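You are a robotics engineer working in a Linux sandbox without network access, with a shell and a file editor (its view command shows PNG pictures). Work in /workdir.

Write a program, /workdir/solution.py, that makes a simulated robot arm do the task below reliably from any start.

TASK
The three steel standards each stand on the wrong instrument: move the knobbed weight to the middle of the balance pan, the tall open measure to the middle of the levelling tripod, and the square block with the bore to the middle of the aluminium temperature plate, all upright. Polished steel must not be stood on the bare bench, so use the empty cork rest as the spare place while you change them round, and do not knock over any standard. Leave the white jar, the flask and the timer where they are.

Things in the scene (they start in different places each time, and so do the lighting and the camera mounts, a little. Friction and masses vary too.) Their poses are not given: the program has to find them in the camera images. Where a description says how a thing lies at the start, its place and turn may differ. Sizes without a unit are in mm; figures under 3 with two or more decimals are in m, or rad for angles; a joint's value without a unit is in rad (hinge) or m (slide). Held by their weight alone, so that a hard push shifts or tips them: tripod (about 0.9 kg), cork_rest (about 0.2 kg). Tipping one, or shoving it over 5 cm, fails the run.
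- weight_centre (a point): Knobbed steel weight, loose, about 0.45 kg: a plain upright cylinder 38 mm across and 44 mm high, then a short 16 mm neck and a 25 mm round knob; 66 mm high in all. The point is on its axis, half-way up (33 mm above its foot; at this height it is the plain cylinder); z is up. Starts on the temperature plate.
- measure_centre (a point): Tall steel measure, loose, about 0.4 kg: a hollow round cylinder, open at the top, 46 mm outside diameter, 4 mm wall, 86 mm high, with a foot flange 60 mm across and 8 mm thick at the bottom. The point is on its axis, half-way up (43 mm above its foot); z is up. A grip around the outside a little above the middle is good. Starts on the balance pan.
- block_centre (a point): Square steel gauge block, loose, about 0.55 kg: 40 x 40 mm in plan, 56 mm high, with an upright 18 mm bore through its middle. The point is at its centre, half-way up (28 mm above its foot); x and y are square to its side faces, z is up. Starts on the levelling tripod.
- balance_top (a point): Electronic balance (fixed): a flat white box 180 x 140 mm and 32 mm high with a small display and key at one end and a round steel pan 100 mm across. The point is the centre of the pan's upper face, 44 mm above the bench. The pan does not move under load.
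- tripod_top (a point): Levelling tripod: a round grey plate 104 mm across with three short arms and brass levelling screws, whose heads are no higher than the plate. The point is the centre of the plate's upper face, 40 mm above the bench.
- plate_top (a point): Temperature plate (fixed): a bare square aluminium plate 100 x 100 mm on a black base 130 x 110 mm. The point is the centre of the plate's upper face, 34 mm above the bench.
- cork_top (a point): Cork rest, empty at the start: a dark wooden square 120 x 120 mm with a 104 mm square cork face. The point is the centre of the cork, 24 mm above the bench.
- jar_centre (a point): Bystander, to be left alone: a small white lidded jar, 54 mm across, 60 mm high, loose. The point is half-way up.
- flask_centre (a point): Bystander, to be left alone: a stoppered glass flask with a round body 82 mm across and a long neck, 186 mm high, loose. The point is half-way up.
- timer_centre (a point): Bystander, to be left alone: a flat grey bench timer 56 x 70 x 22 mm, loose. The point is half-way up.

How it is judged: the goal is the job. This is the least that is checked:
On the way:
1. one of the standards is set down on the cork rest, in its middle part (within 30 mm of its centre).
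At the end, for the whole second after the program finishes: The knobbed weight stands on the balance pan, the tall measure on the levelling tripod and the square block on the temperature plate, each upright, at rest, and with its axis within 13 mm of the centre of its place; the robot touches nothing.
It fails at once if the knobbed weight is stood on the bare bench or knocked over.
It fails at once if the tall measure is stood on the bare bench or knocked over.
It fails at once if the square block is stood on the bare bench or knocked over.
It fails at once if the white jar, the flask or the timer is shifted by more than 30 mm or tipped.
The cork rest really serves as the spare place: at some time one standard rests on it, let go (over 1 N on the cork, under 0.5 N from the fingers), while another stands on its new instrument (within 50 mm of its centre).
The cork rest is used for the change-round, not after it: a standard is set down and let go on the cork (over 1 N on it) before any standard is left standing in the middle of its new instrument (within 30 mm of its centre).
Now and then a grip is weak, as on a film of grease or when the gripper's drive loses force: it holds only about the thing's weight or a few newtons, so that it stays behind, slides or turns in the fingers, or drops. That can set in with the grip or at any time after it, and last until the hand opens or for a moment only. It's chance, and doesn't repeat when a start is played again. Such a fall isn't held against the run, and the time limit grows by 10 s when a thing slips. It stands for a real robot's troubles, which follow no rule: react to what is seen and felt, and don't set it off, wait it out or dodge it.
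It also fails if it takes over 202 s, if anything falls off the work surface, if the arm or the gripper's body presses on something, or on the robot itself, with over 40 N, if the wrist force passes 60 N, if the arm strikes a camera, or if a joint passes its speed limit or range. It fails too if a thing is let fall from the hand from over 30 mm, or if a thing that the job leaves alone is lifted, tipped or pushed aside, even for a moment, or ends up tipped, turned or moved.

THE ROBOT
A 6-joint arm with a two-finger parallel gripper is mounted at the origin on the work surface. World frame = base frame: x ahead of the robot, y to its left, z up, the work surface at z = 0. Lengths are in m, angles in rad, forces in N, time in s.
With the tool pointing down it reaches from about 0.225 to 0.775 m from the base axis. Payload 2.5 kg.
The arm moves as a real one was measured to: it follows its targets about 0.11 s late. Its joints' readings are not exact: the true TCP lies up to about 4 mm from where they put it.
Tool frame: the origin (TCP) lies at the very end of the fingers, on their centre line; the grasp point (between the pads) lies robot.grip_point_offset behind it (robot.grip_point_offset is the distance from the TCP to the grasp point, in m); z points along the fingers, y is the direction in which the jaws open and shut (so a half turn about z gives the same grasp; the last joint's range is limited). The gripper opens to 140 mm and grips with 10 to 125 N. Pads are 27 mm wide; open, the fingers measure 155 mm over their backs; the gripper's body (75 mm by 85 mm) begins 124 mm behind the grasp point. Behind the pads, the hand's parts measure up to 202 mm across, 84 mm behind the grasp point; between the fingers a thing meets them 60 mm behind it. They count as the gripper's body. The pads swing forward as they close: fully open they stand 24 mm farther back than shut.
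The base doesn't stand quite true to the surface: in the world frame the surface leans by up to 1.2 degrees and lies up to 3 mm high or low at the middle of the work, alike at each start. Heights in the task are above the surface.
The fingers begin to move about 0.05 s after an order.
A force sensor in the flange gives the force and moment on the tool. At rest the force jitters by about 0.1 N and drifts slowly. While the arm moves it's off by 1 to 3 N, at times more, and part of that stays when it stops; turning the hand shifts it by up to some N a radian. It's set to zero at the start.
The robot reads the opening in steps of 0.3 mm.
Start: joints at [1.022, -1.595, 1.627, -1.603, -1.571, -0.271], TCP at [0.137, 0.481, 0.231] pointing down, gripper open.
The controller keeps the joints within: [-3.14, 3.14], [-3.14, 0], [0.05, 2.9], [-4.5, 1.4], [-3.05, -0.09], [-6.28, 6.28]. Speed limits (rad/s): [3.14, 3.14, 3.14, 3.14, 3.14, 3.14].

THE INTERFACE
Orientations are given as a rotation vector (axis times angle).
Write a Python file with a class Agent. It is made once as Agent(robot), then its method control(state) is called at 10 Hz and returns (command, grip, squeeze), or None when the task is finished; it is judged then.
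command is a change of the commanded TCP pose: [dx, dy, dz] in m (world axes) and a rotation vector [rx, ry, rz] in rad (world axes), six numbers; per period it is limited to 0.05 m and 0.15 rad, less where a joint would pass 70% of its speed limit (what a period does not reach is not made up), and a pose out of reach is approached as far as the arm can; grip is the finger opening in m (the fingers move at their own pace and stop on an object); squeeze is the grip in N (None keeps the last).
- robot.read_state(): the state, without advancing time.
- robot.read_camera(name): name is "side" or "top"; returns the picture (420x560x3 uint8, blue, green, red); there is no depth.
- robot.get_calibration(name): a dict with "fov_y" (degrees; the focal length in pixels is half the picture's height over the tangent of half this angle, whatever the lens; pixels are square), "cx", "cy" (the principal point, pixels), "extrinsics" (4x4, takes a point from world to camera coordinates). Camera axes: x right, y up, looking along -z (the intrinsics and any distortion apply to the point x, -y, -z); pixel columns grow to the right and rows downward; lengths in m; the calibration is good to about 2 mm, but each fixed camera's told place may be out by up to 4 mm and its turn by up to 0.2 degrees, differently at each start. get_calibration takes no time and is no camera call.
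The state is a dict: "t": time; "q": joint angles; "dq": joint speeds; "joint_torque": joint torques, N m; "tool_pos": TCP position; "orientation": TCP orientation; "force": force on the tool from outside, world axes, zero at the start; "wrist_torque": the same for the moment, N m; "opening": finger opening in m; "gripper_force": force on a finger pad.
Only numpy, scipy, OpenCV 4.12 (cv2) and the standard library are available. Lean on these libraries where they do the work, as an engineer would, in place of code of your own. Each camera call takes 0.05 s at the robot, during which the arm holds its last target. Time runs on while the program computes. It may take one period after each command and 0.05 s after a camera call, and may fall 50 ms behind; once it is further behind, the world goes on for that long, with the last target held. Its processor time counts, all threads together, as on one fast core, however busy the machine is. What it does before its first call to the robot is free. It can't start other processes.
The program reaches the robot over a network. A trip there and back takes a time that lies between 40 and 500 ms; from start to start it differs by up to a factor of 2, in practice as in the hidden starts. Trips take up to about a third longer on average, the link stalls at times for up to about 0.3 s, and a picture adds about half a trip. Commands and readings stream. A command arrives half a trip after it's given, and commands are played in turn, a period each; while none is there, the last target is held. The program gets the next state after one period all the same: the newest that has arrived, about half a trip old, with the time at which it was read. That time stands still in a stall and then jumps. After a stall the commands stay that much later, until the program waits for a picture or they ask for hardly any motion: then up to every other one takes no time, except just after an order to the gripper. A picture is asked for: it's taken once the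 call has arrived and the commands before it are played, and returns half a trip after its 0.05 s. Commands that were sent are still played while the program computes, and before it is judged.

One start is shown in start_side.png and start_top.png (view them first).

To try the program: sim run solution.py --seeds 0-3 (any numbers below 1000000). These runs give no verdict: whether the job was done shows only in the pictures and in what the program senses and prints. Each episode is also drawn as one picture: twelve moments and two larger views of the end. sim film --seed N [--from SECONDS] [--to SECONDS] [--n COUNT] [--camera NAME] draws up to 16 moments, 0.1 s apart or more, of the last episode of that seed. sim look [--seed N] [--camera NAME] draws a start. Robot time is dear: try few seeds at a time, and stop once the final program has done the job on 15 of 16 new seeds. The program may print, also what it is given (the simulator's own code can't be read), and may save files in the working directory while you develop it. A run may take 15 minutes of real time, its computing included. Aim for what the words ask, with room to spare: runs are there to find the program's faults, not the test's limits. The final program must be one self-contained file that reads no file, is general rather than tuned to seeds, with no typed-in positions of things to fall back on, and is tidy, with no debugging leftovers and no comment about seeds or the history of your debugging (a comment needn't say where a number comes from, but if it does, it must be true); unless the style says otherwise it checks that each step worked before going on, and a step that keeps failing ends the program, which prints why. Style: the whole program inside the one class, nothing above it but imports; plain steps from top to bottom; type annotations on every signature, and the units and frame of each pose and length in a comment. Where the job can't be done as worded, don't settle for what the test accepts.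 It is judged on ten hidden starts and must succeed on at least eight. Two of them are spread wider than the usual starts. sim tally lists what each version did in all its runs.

View /workdir/start_side.png

View /workdir/start_top.png

```bash
cd /workdir; ls -la; sim --help; sim run --help; nproc; python3 -V
```

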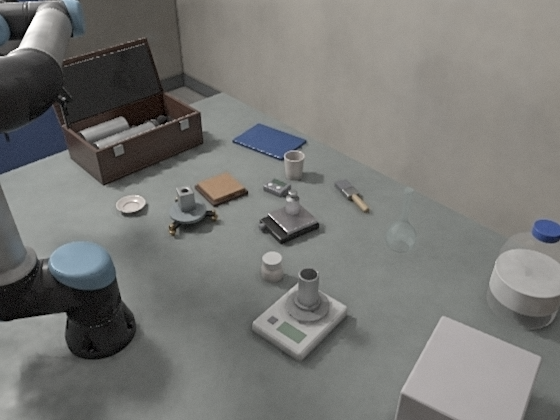

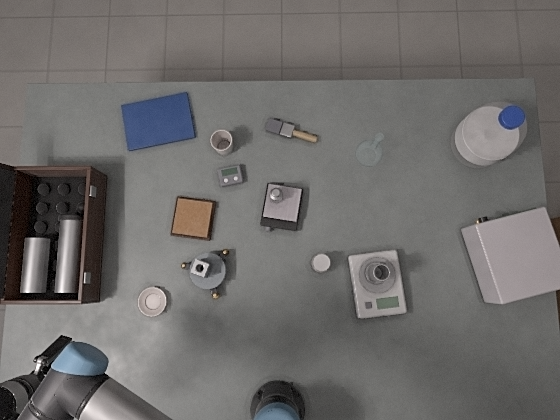

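```text
total 612
drwxr-xr-x  3 agent agent   4096 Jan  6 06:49 .
drwxr-xr-x 23 root  root    4096 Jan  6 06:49 ..
drwxr-xr-x  2 agent agent   4096 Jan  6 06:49 pics
-rw-r--r--  1 agent agent 306178 Jan  1  1970 start_side.png
-rw-r--r--  1 agent agent 303389 Jan  1  1970 start_top.png
usage: sim [-h] {run,look,film,tally} ...

positional arguments:
  {run,look,film,tally}

options:
  -h, --help            show this help message and exit
usage: sim run [-h] [--seeds SEEDS] [--film] program

positional arguments:
  program

options:
  -h, --help     show this help message and exit
  --seeds SEEDS
  --film
4
Python 3.13.15
```

```bash
cd /workdir; sim look --help; sim film --help; sim tally; sim look --seed 1; ls -la pics; python3 -c "import numpy, scipy, cv2; print(numpy.__version__, scipy.__version__, cv2.__version__)"; pip list 2>/dev/null
```

```text
usage: sim look [-h] [--seed SEED] [--camera CAMERA]

options:
  -h, --help       show this help message and exit
  --seed SEED
  --camera CAMERA
usage: sim film [-h] [--seed SEED] [--from START] [--to STOP] [--n N]
                [--camera CAMERA]

options:
  -h, --help       show this help message and exit
  --seed SEED
  --from START
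  --to STOP
  --n N
  --camera CAMERA
no runs yet
picture: /workdir/pics/look_1.png
total 296
drwxr-xr-x 2 agent agent   4096 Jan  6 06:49 .
drwxr-xr-x 3 agent agent   4096 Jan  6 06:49 ..
-rw-r--r-- 1 agent agent 292561 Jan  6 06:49 look_1.png
2.3.5 1.16.1 4.12.0
```

```bash
cd /workdir; mkdir -p data; cat > grab.py <<'E'
import numpy as np, cv2, pickle, time, os
class Agent:
    def __init__(s, robot):
        s.r=robot
        d={'cal':{n:robot.get_calibration(n) for n in('top','side')},'gpo':robot.grip_point_offset}
        d['st']=robot.read_state()
        d['top']=[robot.read_camera('top') for i in range(3)]
        d['side']=[robot.read_camera('side') for i in range(3)]
        d['st2']=robot.read_state()
        print(d['cal'],d['gpo'],d['st'],d['st2']['t'], [a for a in dir(robot) if a[0]!='_'])
        i=len(os.listdir('/workdir/data'))
        pickle.dump(d,open('/workdir/data/g%d_%d.pkl'%(i,os.getpid()),'wb'))
    def control(s,state): return None
E
sim run grab.py --seeds 0; ls data pics
```

View /workdir/pics/look_1.png

```text
seed 0: ran (3.15 s)
  peaks (forces smoothed over 0.04 s; joint_speed as a share of its limit): {'wrist_N': 0.04, 'joint_speed': 0.0}
  printed:
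    {'top': {'fov_y': 49.62252270571497, 'cx': 276.6074572565312, 'cy': 205.30207276753356, 'extrinsics': array([[-0.00586701, -0.99995102,  0.00797113, -0.02309876],
           [ 0.98483222, -0.00439562,  0.17345367, -0.5649418 ],
           [-0.17341014,  0.00886788,  0.98480977, -1.23876951],
           [ 0.        ,  0.        ,  0.        ,  1.        ]])}, 'side': {'fov_y': 41.34363170255833, 'cx': 283.83969161901337, 'cy': 211.04396217363495, 'extrinsics': array([[ 0.72518187, -0.68846633,  0.01119674, -0.42523545],
           [ 0.39321701,  0.42742632,  0.81405597, -0.28035509],
           [-0.56523591, -0.58593589,  0.58067849, -1.23046171],
           [ 0.        ,  0.        ,  0.        ,  1.        ]])}} 0.0188 {'t': 0.0, 'q': array([ 1.021692, -1.5945  ,  1.6272  , -1.6035  , -1.5708  , -0.271308]), 'dq': array([ 0.00036404, -0.00014968, -0.00053522, -0.00025243, -0.00033785,
           -0.00012293]), 'joint_torque': array([-8.22777898e-02, -2.20485663e+01, -2.37419702e+01, -2.67109337e+00,
            1.49373100e-04,  2.66018352e-03]), 'tool_pos': array([0.13712032, 0.48083934, 0.23119886]), 'orientation': array([2.50760840e+00, 1.89248289e+00, 7.48285614e-06]), 'force': array([0., 0., 0.]), 'wrist_torque': array([-4.73592192e-05, -6.66359344e-04,  4.03087697e-04]), 'gripper_force': 0.0, 'opening': 0.140007} 1.75 ['IKError', 'get_calibration', 'grip_point_offset', 'read_camera', 'read_state']
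1 run
data:
g0_926.pkl

pics:
look_1.png
```

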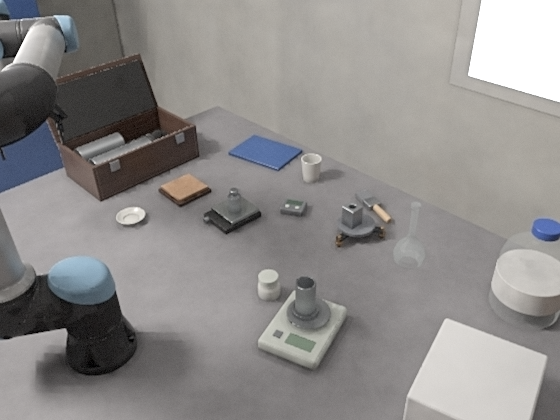

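```bash
cd /workdir; sed -i '/print(/d' grab.py; sed -i "s#'/workdir/data/g%d_%d.pkl'%(i,os.getpid())#'/workdir/data/g%d.pkl'%i#" grab.py; mv data/g0_* data/g0.pkl; for i in $(seq 1 15); do sim run grab.py --seeds $i | head -1; done; ls data
cat > mont.py <<'E'
import pickle,cv2,numpy as np,sys
for n in('top','side'):
  for k in range(2):
    ims=[]
    for i in range(8*k,8*k+8):
        d=pickle.load(open(f'data/g{i}.pkl','rb'));im=d[n][0].copy();cv2.putText(im,str(i),(5,20),0,.7,(0,255,255),2);ims.append(im)
    ims.append(ims[0]*0)
    cv2.imwrite(f'pics/m_{n}{k}.png',np.vstack([np.hstack(ims[j:j+3]) for j in(0,3,6)]))
E
python3 mont.py
```

```text
seed 1: ran (3.06 s)
seed 2: ran (3.38 s)
seed 3: ran (3.28 s)
seed 4: ran (3.79 s)
seed 5: ran (3.58 s)
seed 6: ran (3.22 s)
seed 7: ran (3.5 s)
seed 8: ran (3.29 s)
seed 9: ran (3.65 s)
seed 10: ran (2.92 s)
seed 11: ran (3.38 s)
seed 12: ran (3.33 s)
seed 13: ran (3.43 s)
seed 14: ran (3.14 s)
seed 15: ran (3.65 s)
g0.pkl
g1.pkl
g10.pkl
g11.pkl
g12.pkl
g13.pkl
g14.pkl
g15.pkl
g2.pkl
g3.pkl
g4.pkl
g5.pkl
g6.pkl
g7.pkl
g8.pkl
g9.pkl
```

View /workdir/pics/m_top0.png

View /workdir/pics/m_top1.png

View /workdir/pics/m_side0.png

View /workdir/pics/m_side1.png

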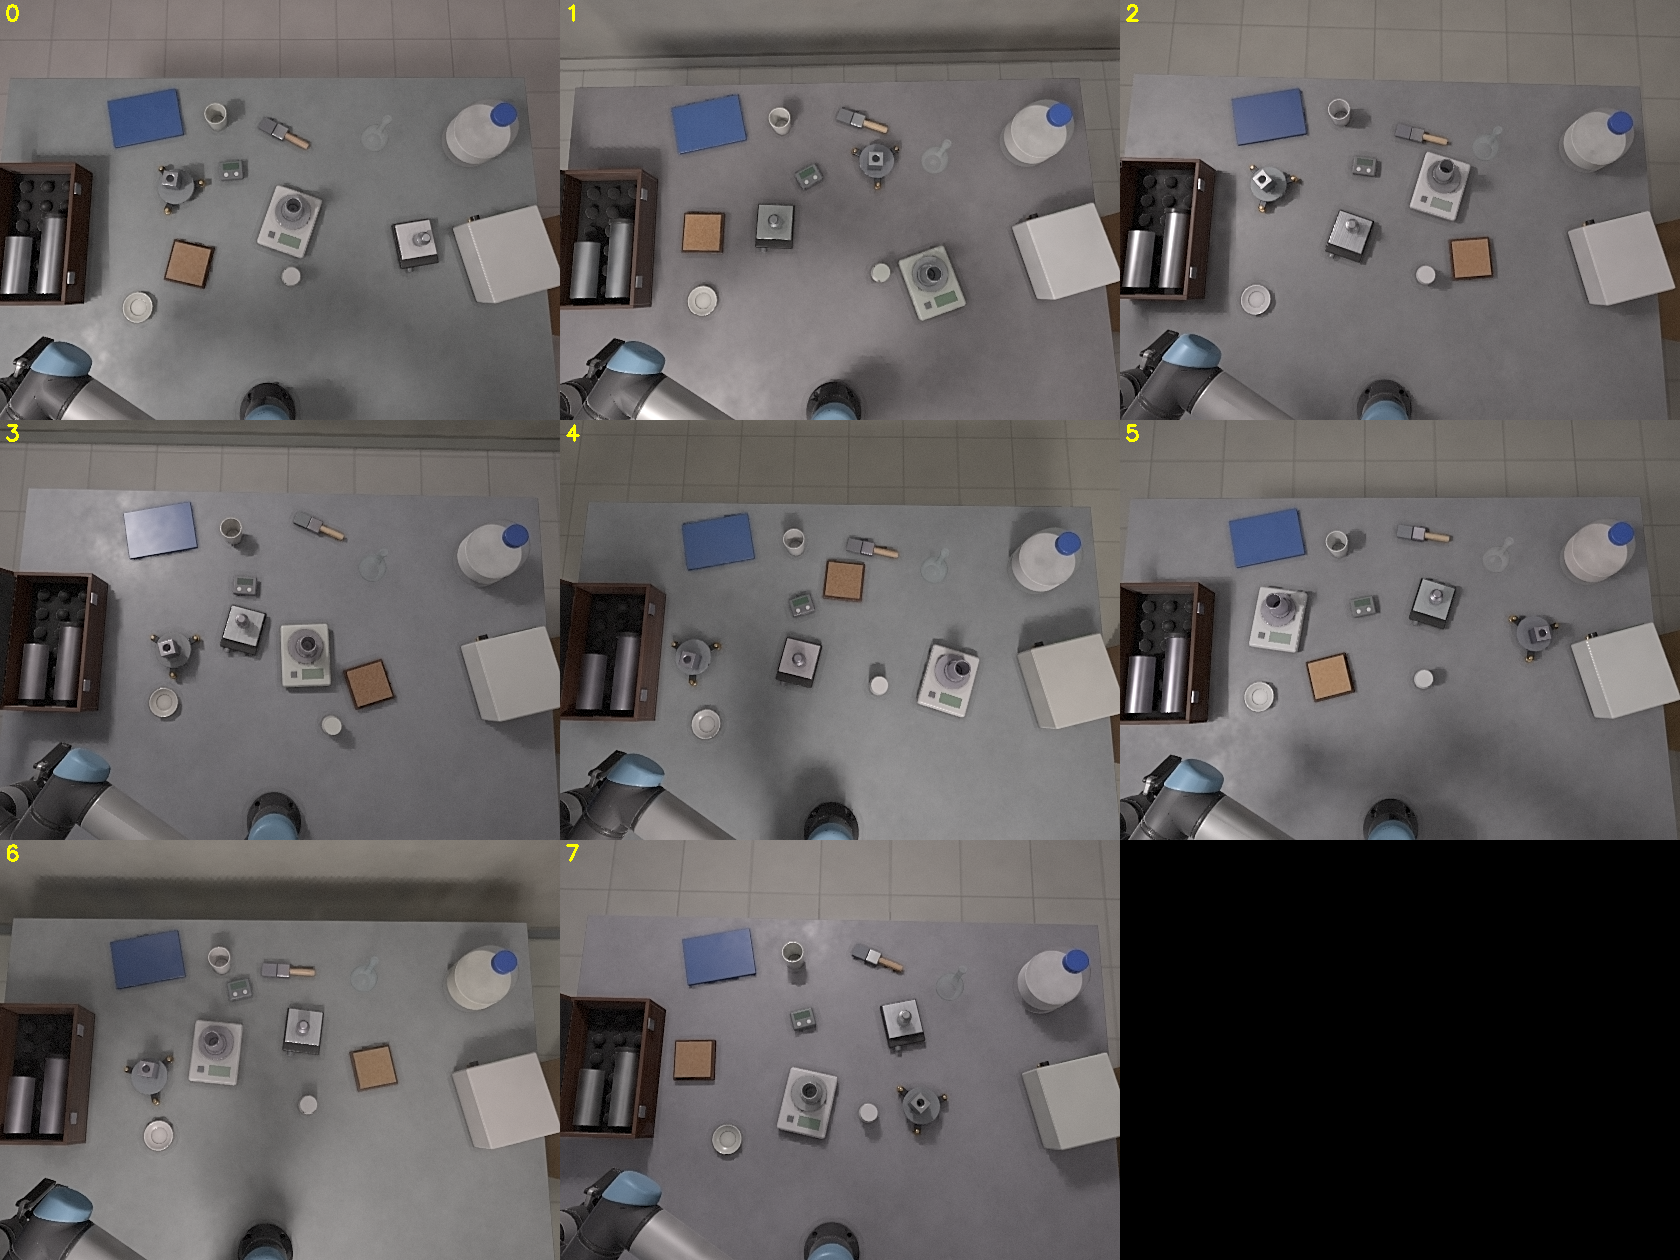

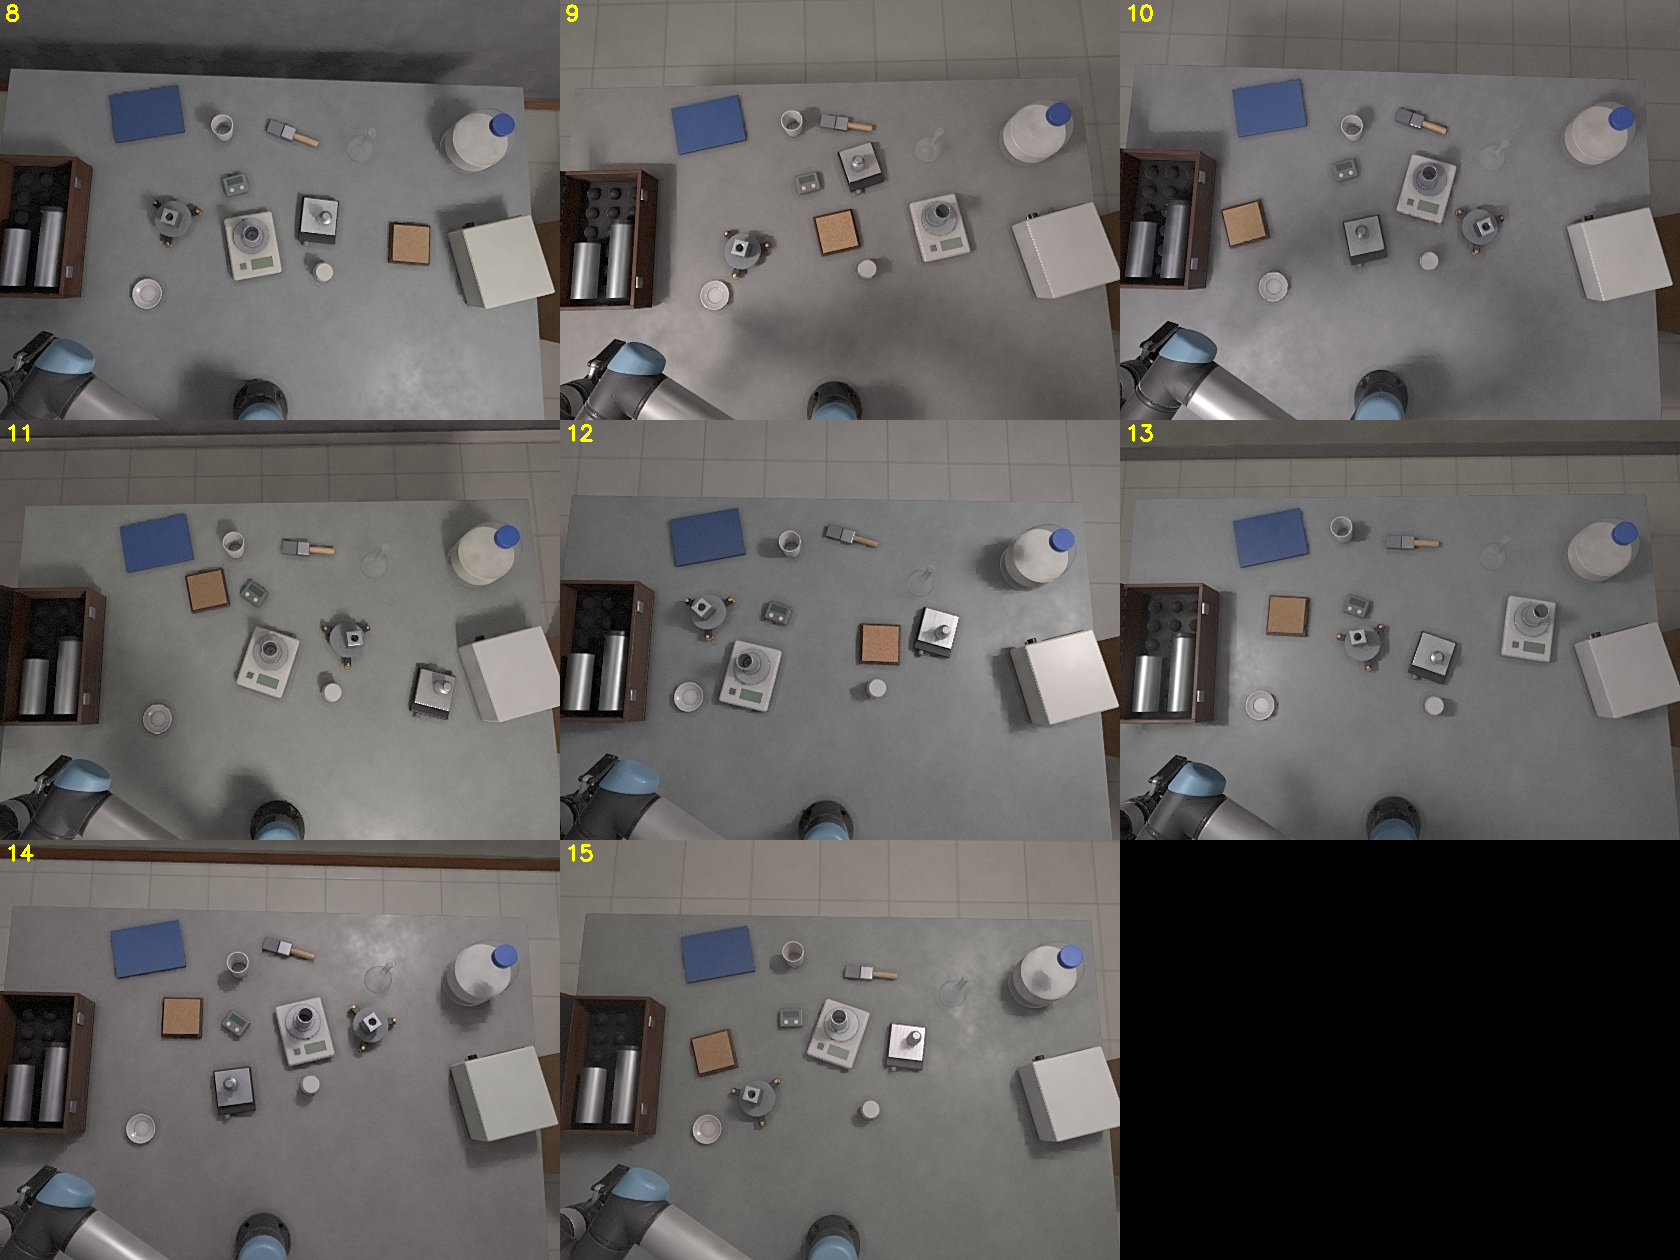

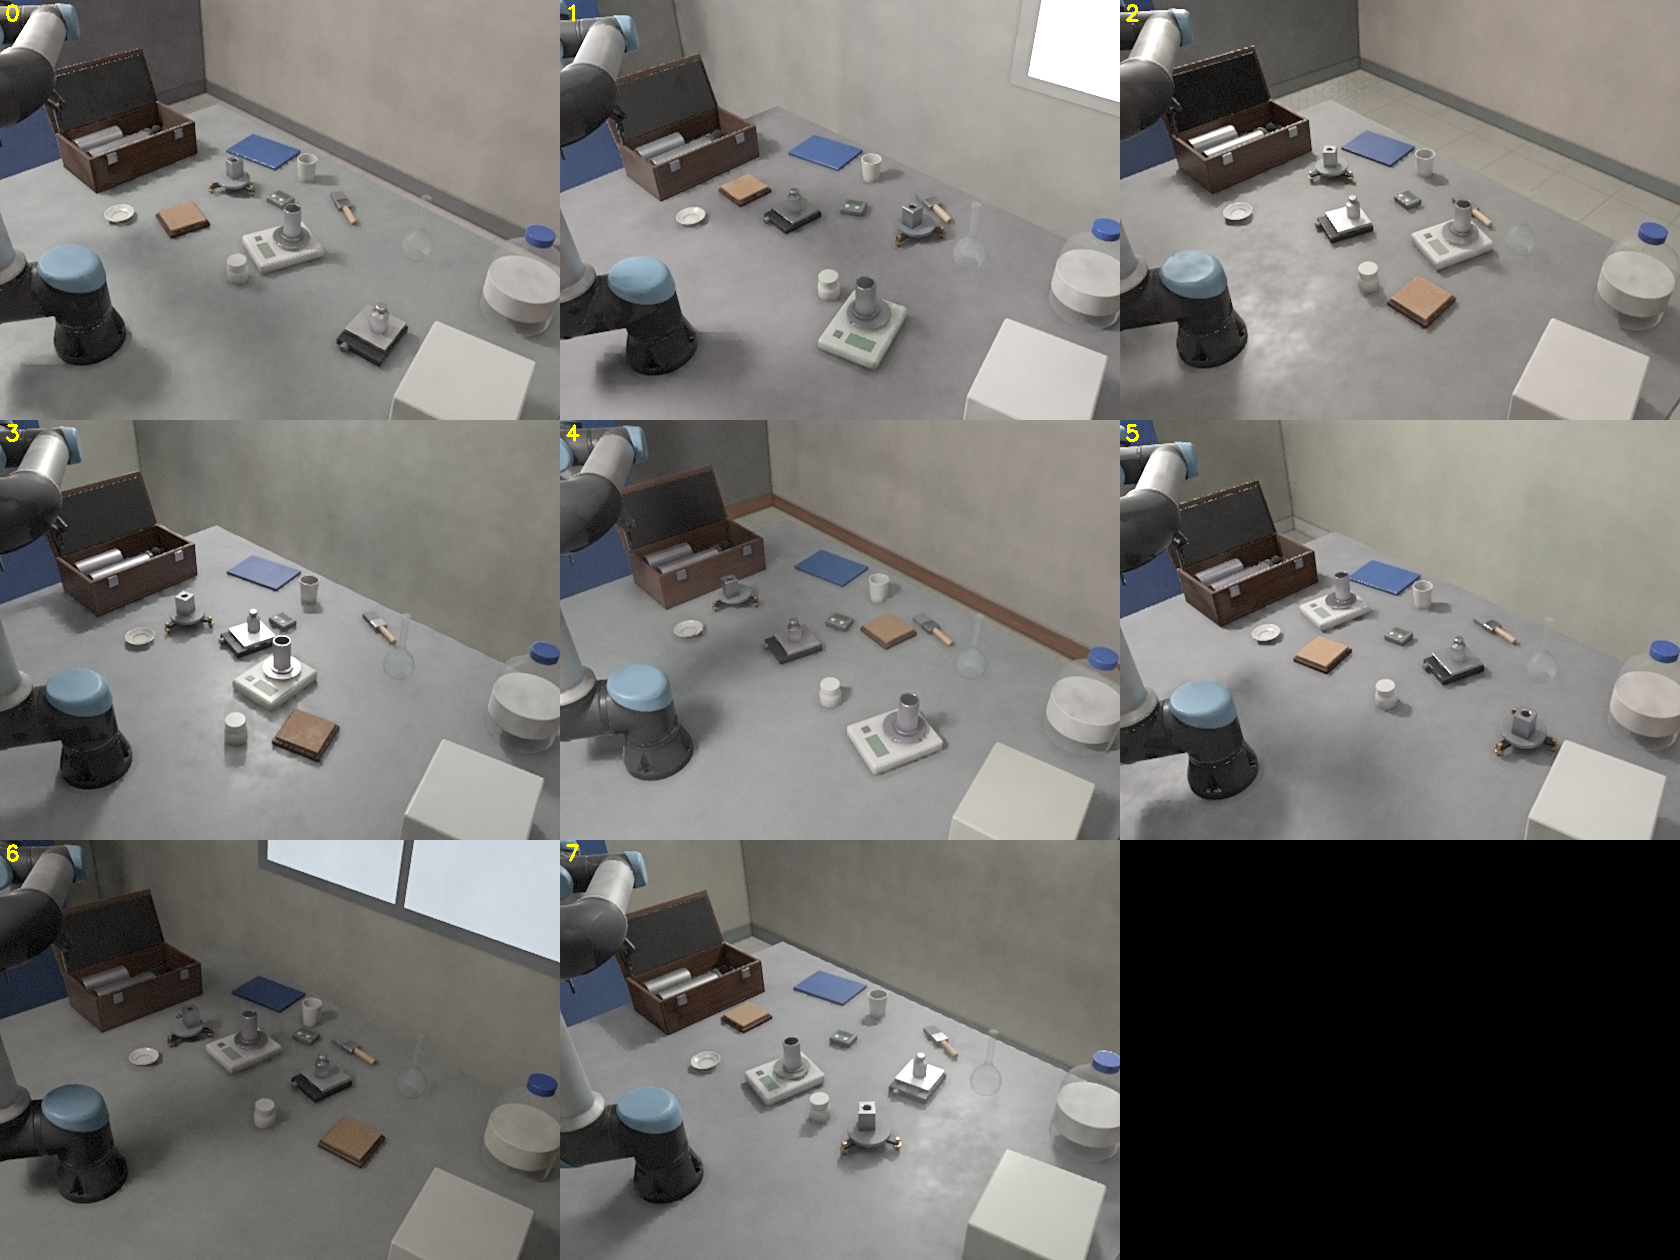

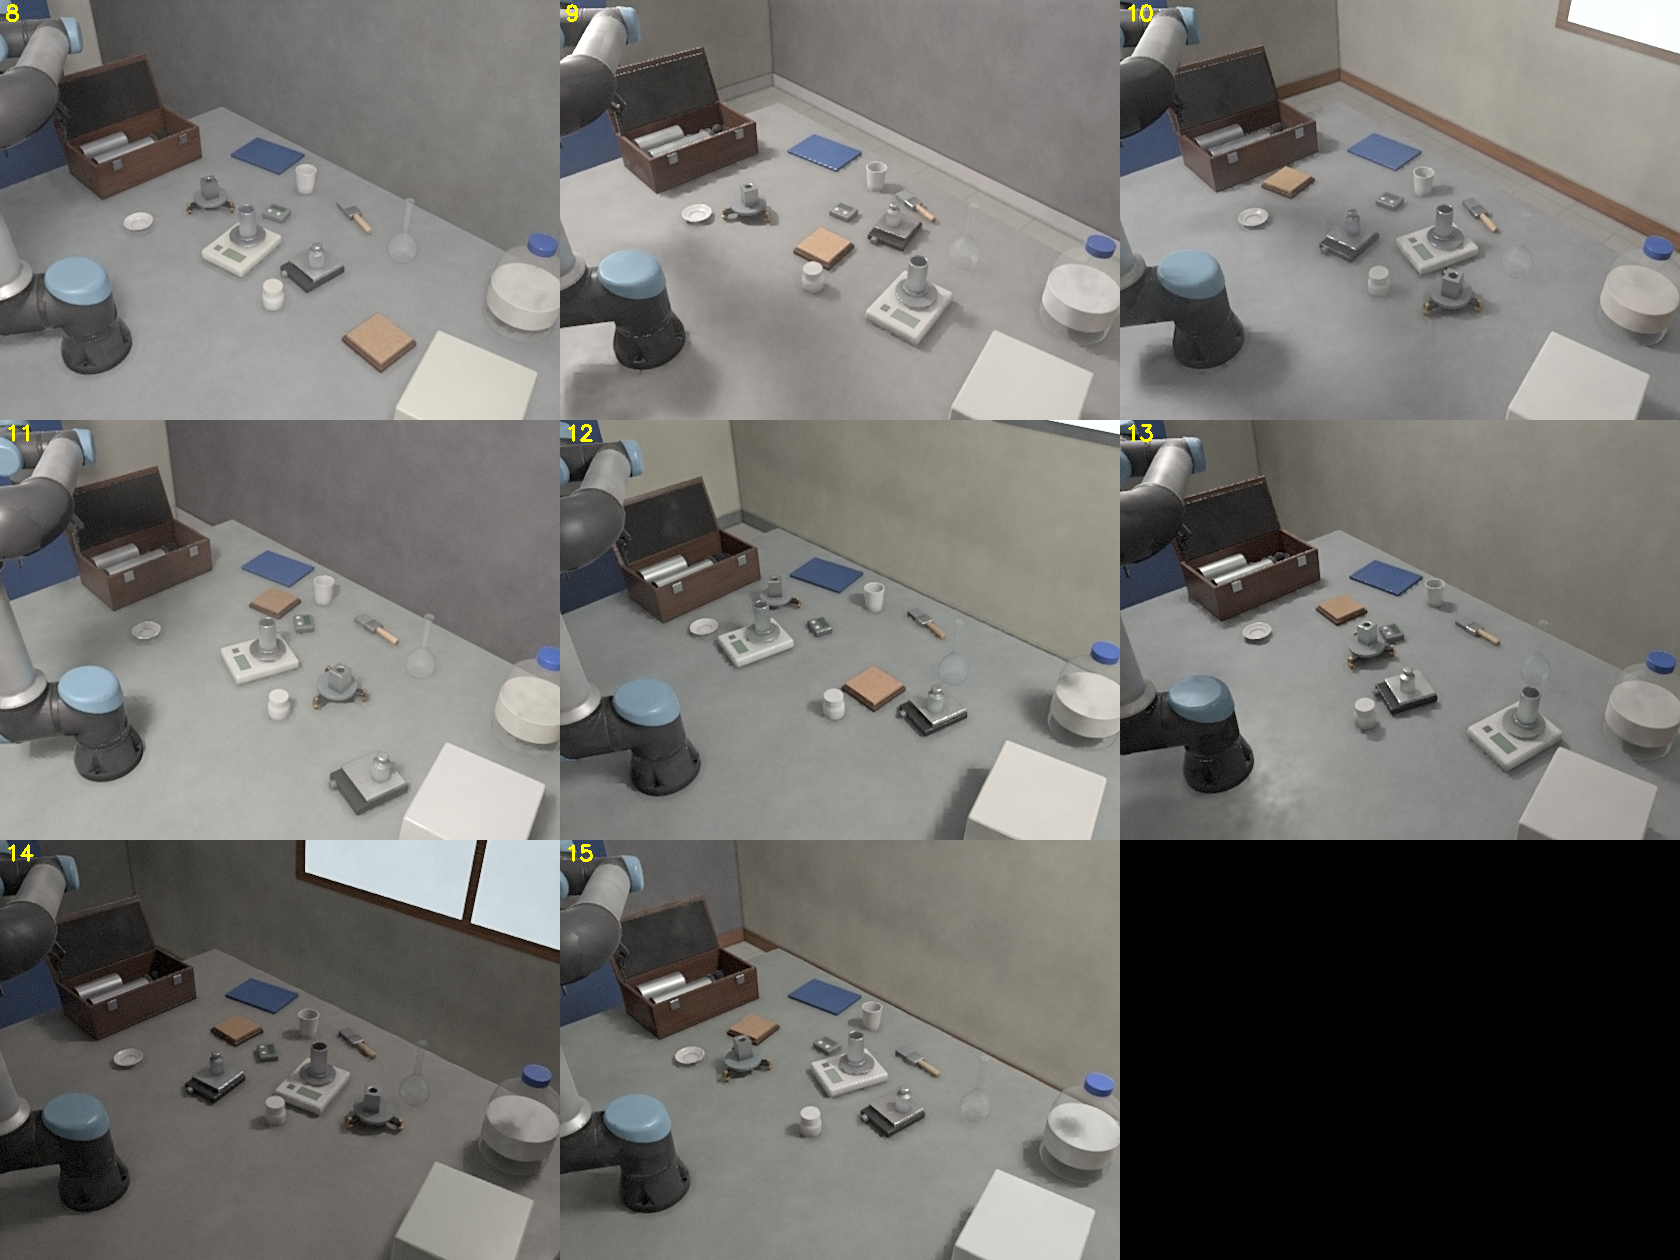

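```bash
cd /workdir; cat > common.py <<'E'
import pickle,cv2,numpy as np
def load(i):
    d=pickle.load(open(f'data/g{i}.pkl','rb'))
    P={}
    for n,c in d['cal'].items():
        f=210/np.tan(np.radians(c['fov_y'])/2)
        K=np.array([[f,0,c['cx']],[0,f,c['cy']],[0,0,1]])
        P[n]=K@np.diag([1,-1,-1])@c['extrinsics'][:3]
    return d,P,{n:np.mean(d[n],0).astype(np.float32) for n in P}
def rect(im,P,z,x1,y1,w,h,s):
    # image row r -> x = x1-r*s ; col c -> y=y1-c*s
    A=np.array([[0,-s,x1],[-s,0,y1],[0,0,z],[0,0,1]])
    return cv2.warpPerspective(im,P@A,(w,h),flags=cv2.INTER_CUBIC|cv2.WARP_INVERSE_MAP)
E
cat > v.py <<'E'
from common import *
o=[]
for i in (0,4,6,15):
    d,P,I=load(i)
    for n in P:
        E=d['cal'][n]['extrinsics'];print(n,-E[:3,:3].T@E[:3,3],d['cal'][n]['fov_y'],d['cal'][n]['cx'],d['cal'][n]['cy'], np.std(d[n][0].astype(float)-d[n][1])/1.41)
    o.append(rect(I['top'],P['top'],.04,.8,.55,1100,550,.001))
cv2.imwrite('pics/a.png',np.vstack([np.hstack(o[:2]),np.hstack(o[2:])]))
E
python3 v.py
```

View /workdir/pics/a.png

```text
top [ 0.34142218 -0.01459564  1.31812767] 49.62252270571497 276.6074572565312 205.30207276753356 2.0685854543789164
side [-0.27688771 -0.89390082  0.94748863] 41.34363170255833 283.83969161901337 211.04396217363495 2.043968150123228
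top [ 0.32710689 -0.01741864  1.34509458] 49.62252270571497 276.6074572565312 205.30207276753356 2.1867997034301054
side [-0.26157533 -0.90563545  0.9761887 ] 41.34363170255833 283.83969161901337 211.04396217363495 1.924863126138403
top [ 0.36339509 -0.01868379  1.33306987] 49.62252270571497 276.6074572565312 205.30207276753356 2.1367032421523473
side [-0.27588408 -0.89514103  0.95918049] 41.34363170255833 283.83969161901337 211.04396217363495 2.568285765792965
top [3.31742239e-01 2.39096970e-04 1.34449011e+00] 49.62252270571497 276.6074572565312 205.30207276753356 2.011859018513567
side [-0.28188374 -0.88323784  0.97710402] 41.34363170255833 283.83969161901337 211.04396217363495 2.0393457383222806
[ WARN:0@0.148] global loadsave.cpp:1063 imwrite_ Unsupported depth image for selected encoder is fallbacked to CV_8U.
```

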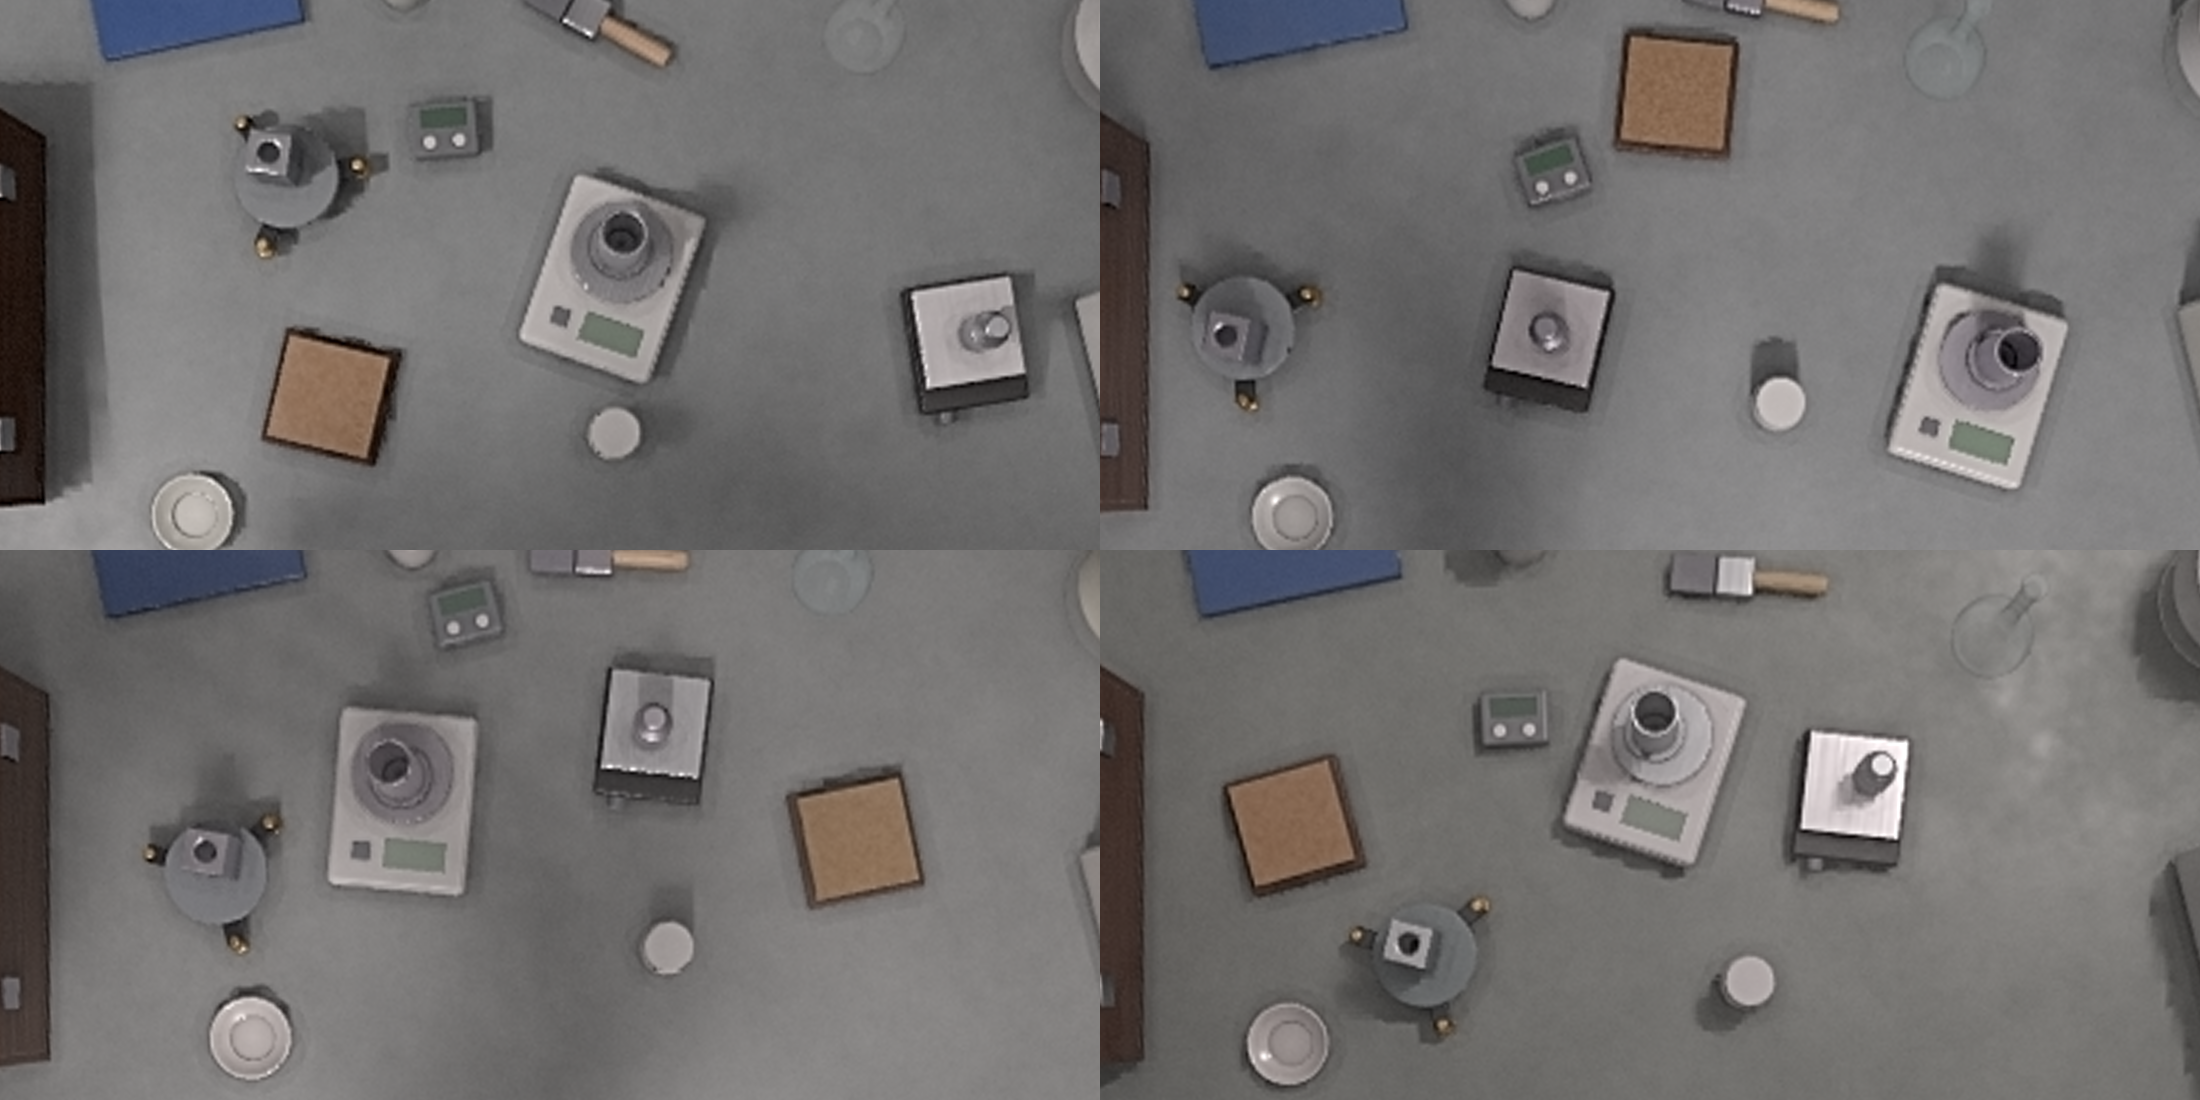

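```bash
cd /workdir; cat > coarse.py <<'E'
from common import *
from scipy import ndimage
S=.003;X1,Y1,W,H=.90,.66,440,260
def feats(im,P,z):
    r=np.log(np.clip(rect(im,P,z,X1,Y1,W,H,S),0,255)+12)
    sm=cv2.resize(r,None,fx=1/8,fy=1/8,interpolation=cv2.INTER_AREA)
    bg=cv2.resize(ndimage.median_filter(sm,size=(15,15,1),mode='mirror'),(W,H))
    b,g,rr=cv2.split(r-bg)
    return {'light':np.clip((b+g+rr)/3,0,.35)/.35,'dark':np.clip(-(b+g+rr)/3-.2,0,.5)/.5,'orange':np.clip(rr-b-.08,0,.4)/.4,'green':np.clip(g-(rr+b)/2-.02,0,.1)/.1}
def box(x,y,cx,cy,a,b): return (abs(x-cx)<a/2)&(abs(y-cy)<b/2)
def tmpl(name,x,y):
    r=np.hypot(x,y)
    if name=='cork': return [('orange',box(x,y,0,0,104,104),1),('orange',box(x,y,0,0,160,160)&~box(x,y,0,0,130,130),-1),('dark',box(x,y,0,0,104,104),-1)]
    if name=='balance': return [('light',box(x,y,-25,0,180,140)&(r>55)&~box(x,y,-80,0,40,110),1),('light',box(x,y,-25,0,210,170)&~box(x,y,-25,0,190,150),-1),('green',box(x,y,-80,-15,32,62),1),('green',box(x,y,-25,0,180,140),-1)]
    if name=='plate': return [('dark',box(x,y,-12,0,130,110)&~box(x,y,0,0,100,100),1),('dark',box(x,y,0,0,90,90),-.5),('dark',box(x,y,-12,0,160,140)&~box(x,y,-12,0,140,120),-.5),('orange',box(x,y,-12,0,130,110),-1)]
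    if name=='tripod':
        d=np.min([np.hypot(x-75*np.cos(a),y-75*np.sin(a)) for a in np.radians([180,60,-60])],0)
        return [('orange',d<8,1),('orange',(d>14)&(d<26),-2)]
def coarse(im,P):
    out={}
    u=-np.arange(-50,51)*S*1000
    X,Y=np.meshgrid(u,u,indexing='ij')
    for name,z,per in(('cork',.024,90),('balance',.032,360),('plate',.028,360),('tripod',.038,120)):
        F=feats(im,P,z);res=[]
        yaws=np.radians(np.arange(-per/2,per/2,5))
        for a in yaws:
            x=X*np.cos(a)+Y*np.sin(a);y=-X*np.sin(a)+Y*np.cos(a)
            res.append(sum(cv2.filter2D(F[f],-1,(m*w/m.sum()).astype(np.float32)) for f,m,w in tmpl(name,x,y)))
        res=np.array(res);k,r,c=np.unravel_index(res.argmax(),res.shape)
        m=res.max(0);best=m.max();m[max(r-25,0):r+25,max(c-25,0):c+25]=0
        out[name]=(X1-r*S,Y1-c*S,yaws[k],best,m.max())
    return out
if __name__=='__main__':
    import time
    al={}
    for i in range(16):
        d,P,I=load(i);t=time.time();o=coarse(I['top'],P['top']);al[i]=o
        print(i,'%.1f'%(time.time()-t),' | '.join('%s %.3f %.3f %4.0f  %.2f/%.2f'%(n[:3],v[0],v[1],np.degrees(v[2]),v[3],v[4]) for n,v in o.items()))
    pickle.dump(al,open('coarse.pkl','wb'))
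    rows=[]
    for name,z in(('cork',.024),('balance',.032),('plate',.034),('tripod',.04)):
        a=[]
        for i in range(16):
            d,P,I=load(i);x,y,t=al[i][name][:3]
            T=np.eye(4);T[:2,:2]=[[np.cos(t),-np.sin(t)],[np.sin(t),np.cos(t)]];T[:2,3]=x,y
            a.append(rect(I['top'],P['top']@T,z,.125,.125,500,500,.0005))
        m=np.mean(a,0)
        for k in range(0,500,20): m[k+10,:6]=0;m[:6,k+10]=0
        m[250,:20]=0;m[:20,250]=0
        rows.append(m)
    cv2.imwrite('pics/a.png',np.clip(np.hstack(rows)*1.3,0,255).astype(np.uint8))
E
python3 coarse.py
```

View /workdir/pics/a.png

```text
0 3.2 cor 0.405 0.225  -15  0.73/0.09 | bal 0.546 -0.072  -20  1.07/0.77 | pla 0.468 -0.417   10  0.63/0.61 | tri 0.621 0.261  -20  0.52/0.23
1 2.9 cor 0.498 0.381   -5  0.77/0.14 | bal 0.363 -0.273   20  1.49/0.89 | pla 0.522 0.168   -5  0.69/0.58 | tri 0.696 -0.135    0  0.35/0.20
2 3.1 cor 0.423 -0.243    5  0.86/0.15 | bal 0.660 -0.162  -15  0.97/0.85 | pla 0.492 0.105  -15  0.66/0.55 | tri 0.621 0.345  -15  0.50/0.28
3 3.0 cor 0.384 -0.267   20  0.86/0.05 | bal 0.489 -0.081    5  1.03/0.76 | pla 0.546 0.096  -15  0.71/0.61 | tri 0.468 0.297    0  0.46/0.22
4 3.0 cor 0.711 -0.027   -5  0.85/0.06 | bal 0.441 -0.339  -15  1.22/0.61 | pla 0.474 0.099  -15  0.80/0.60 | tri 0.471 0.402    0  0.52/0.27
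5 3.1 cor 0.414 0.171   15  0.83/0.08 | bal 0.609 0.315  -10  0.95/0.81 | pla 0.636 -0.135  -20  0.80/0.64 | tri 0.528 -0.417  -10  0.55/0.25
6 3.0 cor 0.513 -0.312   10  0.69/0.05 | bal 0.576 0.147   -5  0.94/0.65 | pla 0.630 -0.105   -5  0.58/0.53 | tri 0.477 0.330   15  0.39/0.25
7 3.0 cor 0.516 0.414    5  0.70/0.06 | bal 0.423 0.072  -10  1.23/0.77 | pla 0.648 -0.189   10  0.72/0.61 | tri 0.399 -0.240  -10  0.46/0.23
8 2.9 cor 0.465 -0.426   -5  0.83/0.08 | bal 0.474 0.039   15  1.11/0.82 | pla 0.540 -0.156   -5  0.74/0.58 | tri 0.516 0.261  -10  0.51/0.25
9 3.0 cor 0.501 -0.018   10  0.75/0.07 | bal 0.528 -0.312   10  0.92/0.85 | pla 0.705 -0.093   15  0.80/0.63 | tri 0.450 0.252  -20  0.42/0.22
10 2.9 cor 0.483 0.414   15  0.66/0.07 | bal 0.624 -0.123  -15  1.07/0.72 | pla 0.456 0.063   15  0.74/0.55 | tri 0.486 -0.267   -5  0.40/0.23
11 2.6 cor 0.678 0.207   10  0.77/0.07 | bal 0.483 0.012  -20  0.98/0.67 | pla 0.378 -0.450  -15  0.68/0.56 | tri 0.519 -0.204    0  0.44/0.25
12 2.8 cor 0.516 -0.150   -5  0.88/0.06 | bal 0.444 0.216  -10  1.18/0.81 | pla 0.561 -0.312  -20  0.53/0.49 | tri 0.597 0.345    0  0.53/0.32
13 2.8 cor 0.597 0.312   -5  0.76/0.06 | bal 0.576 -0.405  -10  0.92/0.69 | pla 0.477 -0.120  -20  0.70/0.56 | tri 0.507 0.084   15  0.33/0.21
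14 2.8 cor 0.627 0.258    0  0.77/0.03 | bal 0.615 -0.096   15  0.94/0.78 | pla 0.423 0.099   10  0.84/0.63 | tri 0.609 -0.291  -20  0.42/0.23
15 2.8 cor 0.531 0.363   15  0.70/0.04 | bal 0.384 0.660 -180  0.84/0.78 | pla 0.360 0.600  -90  0.47/0.45 | tri 0.393 0.225   15  0.32/0.25
```

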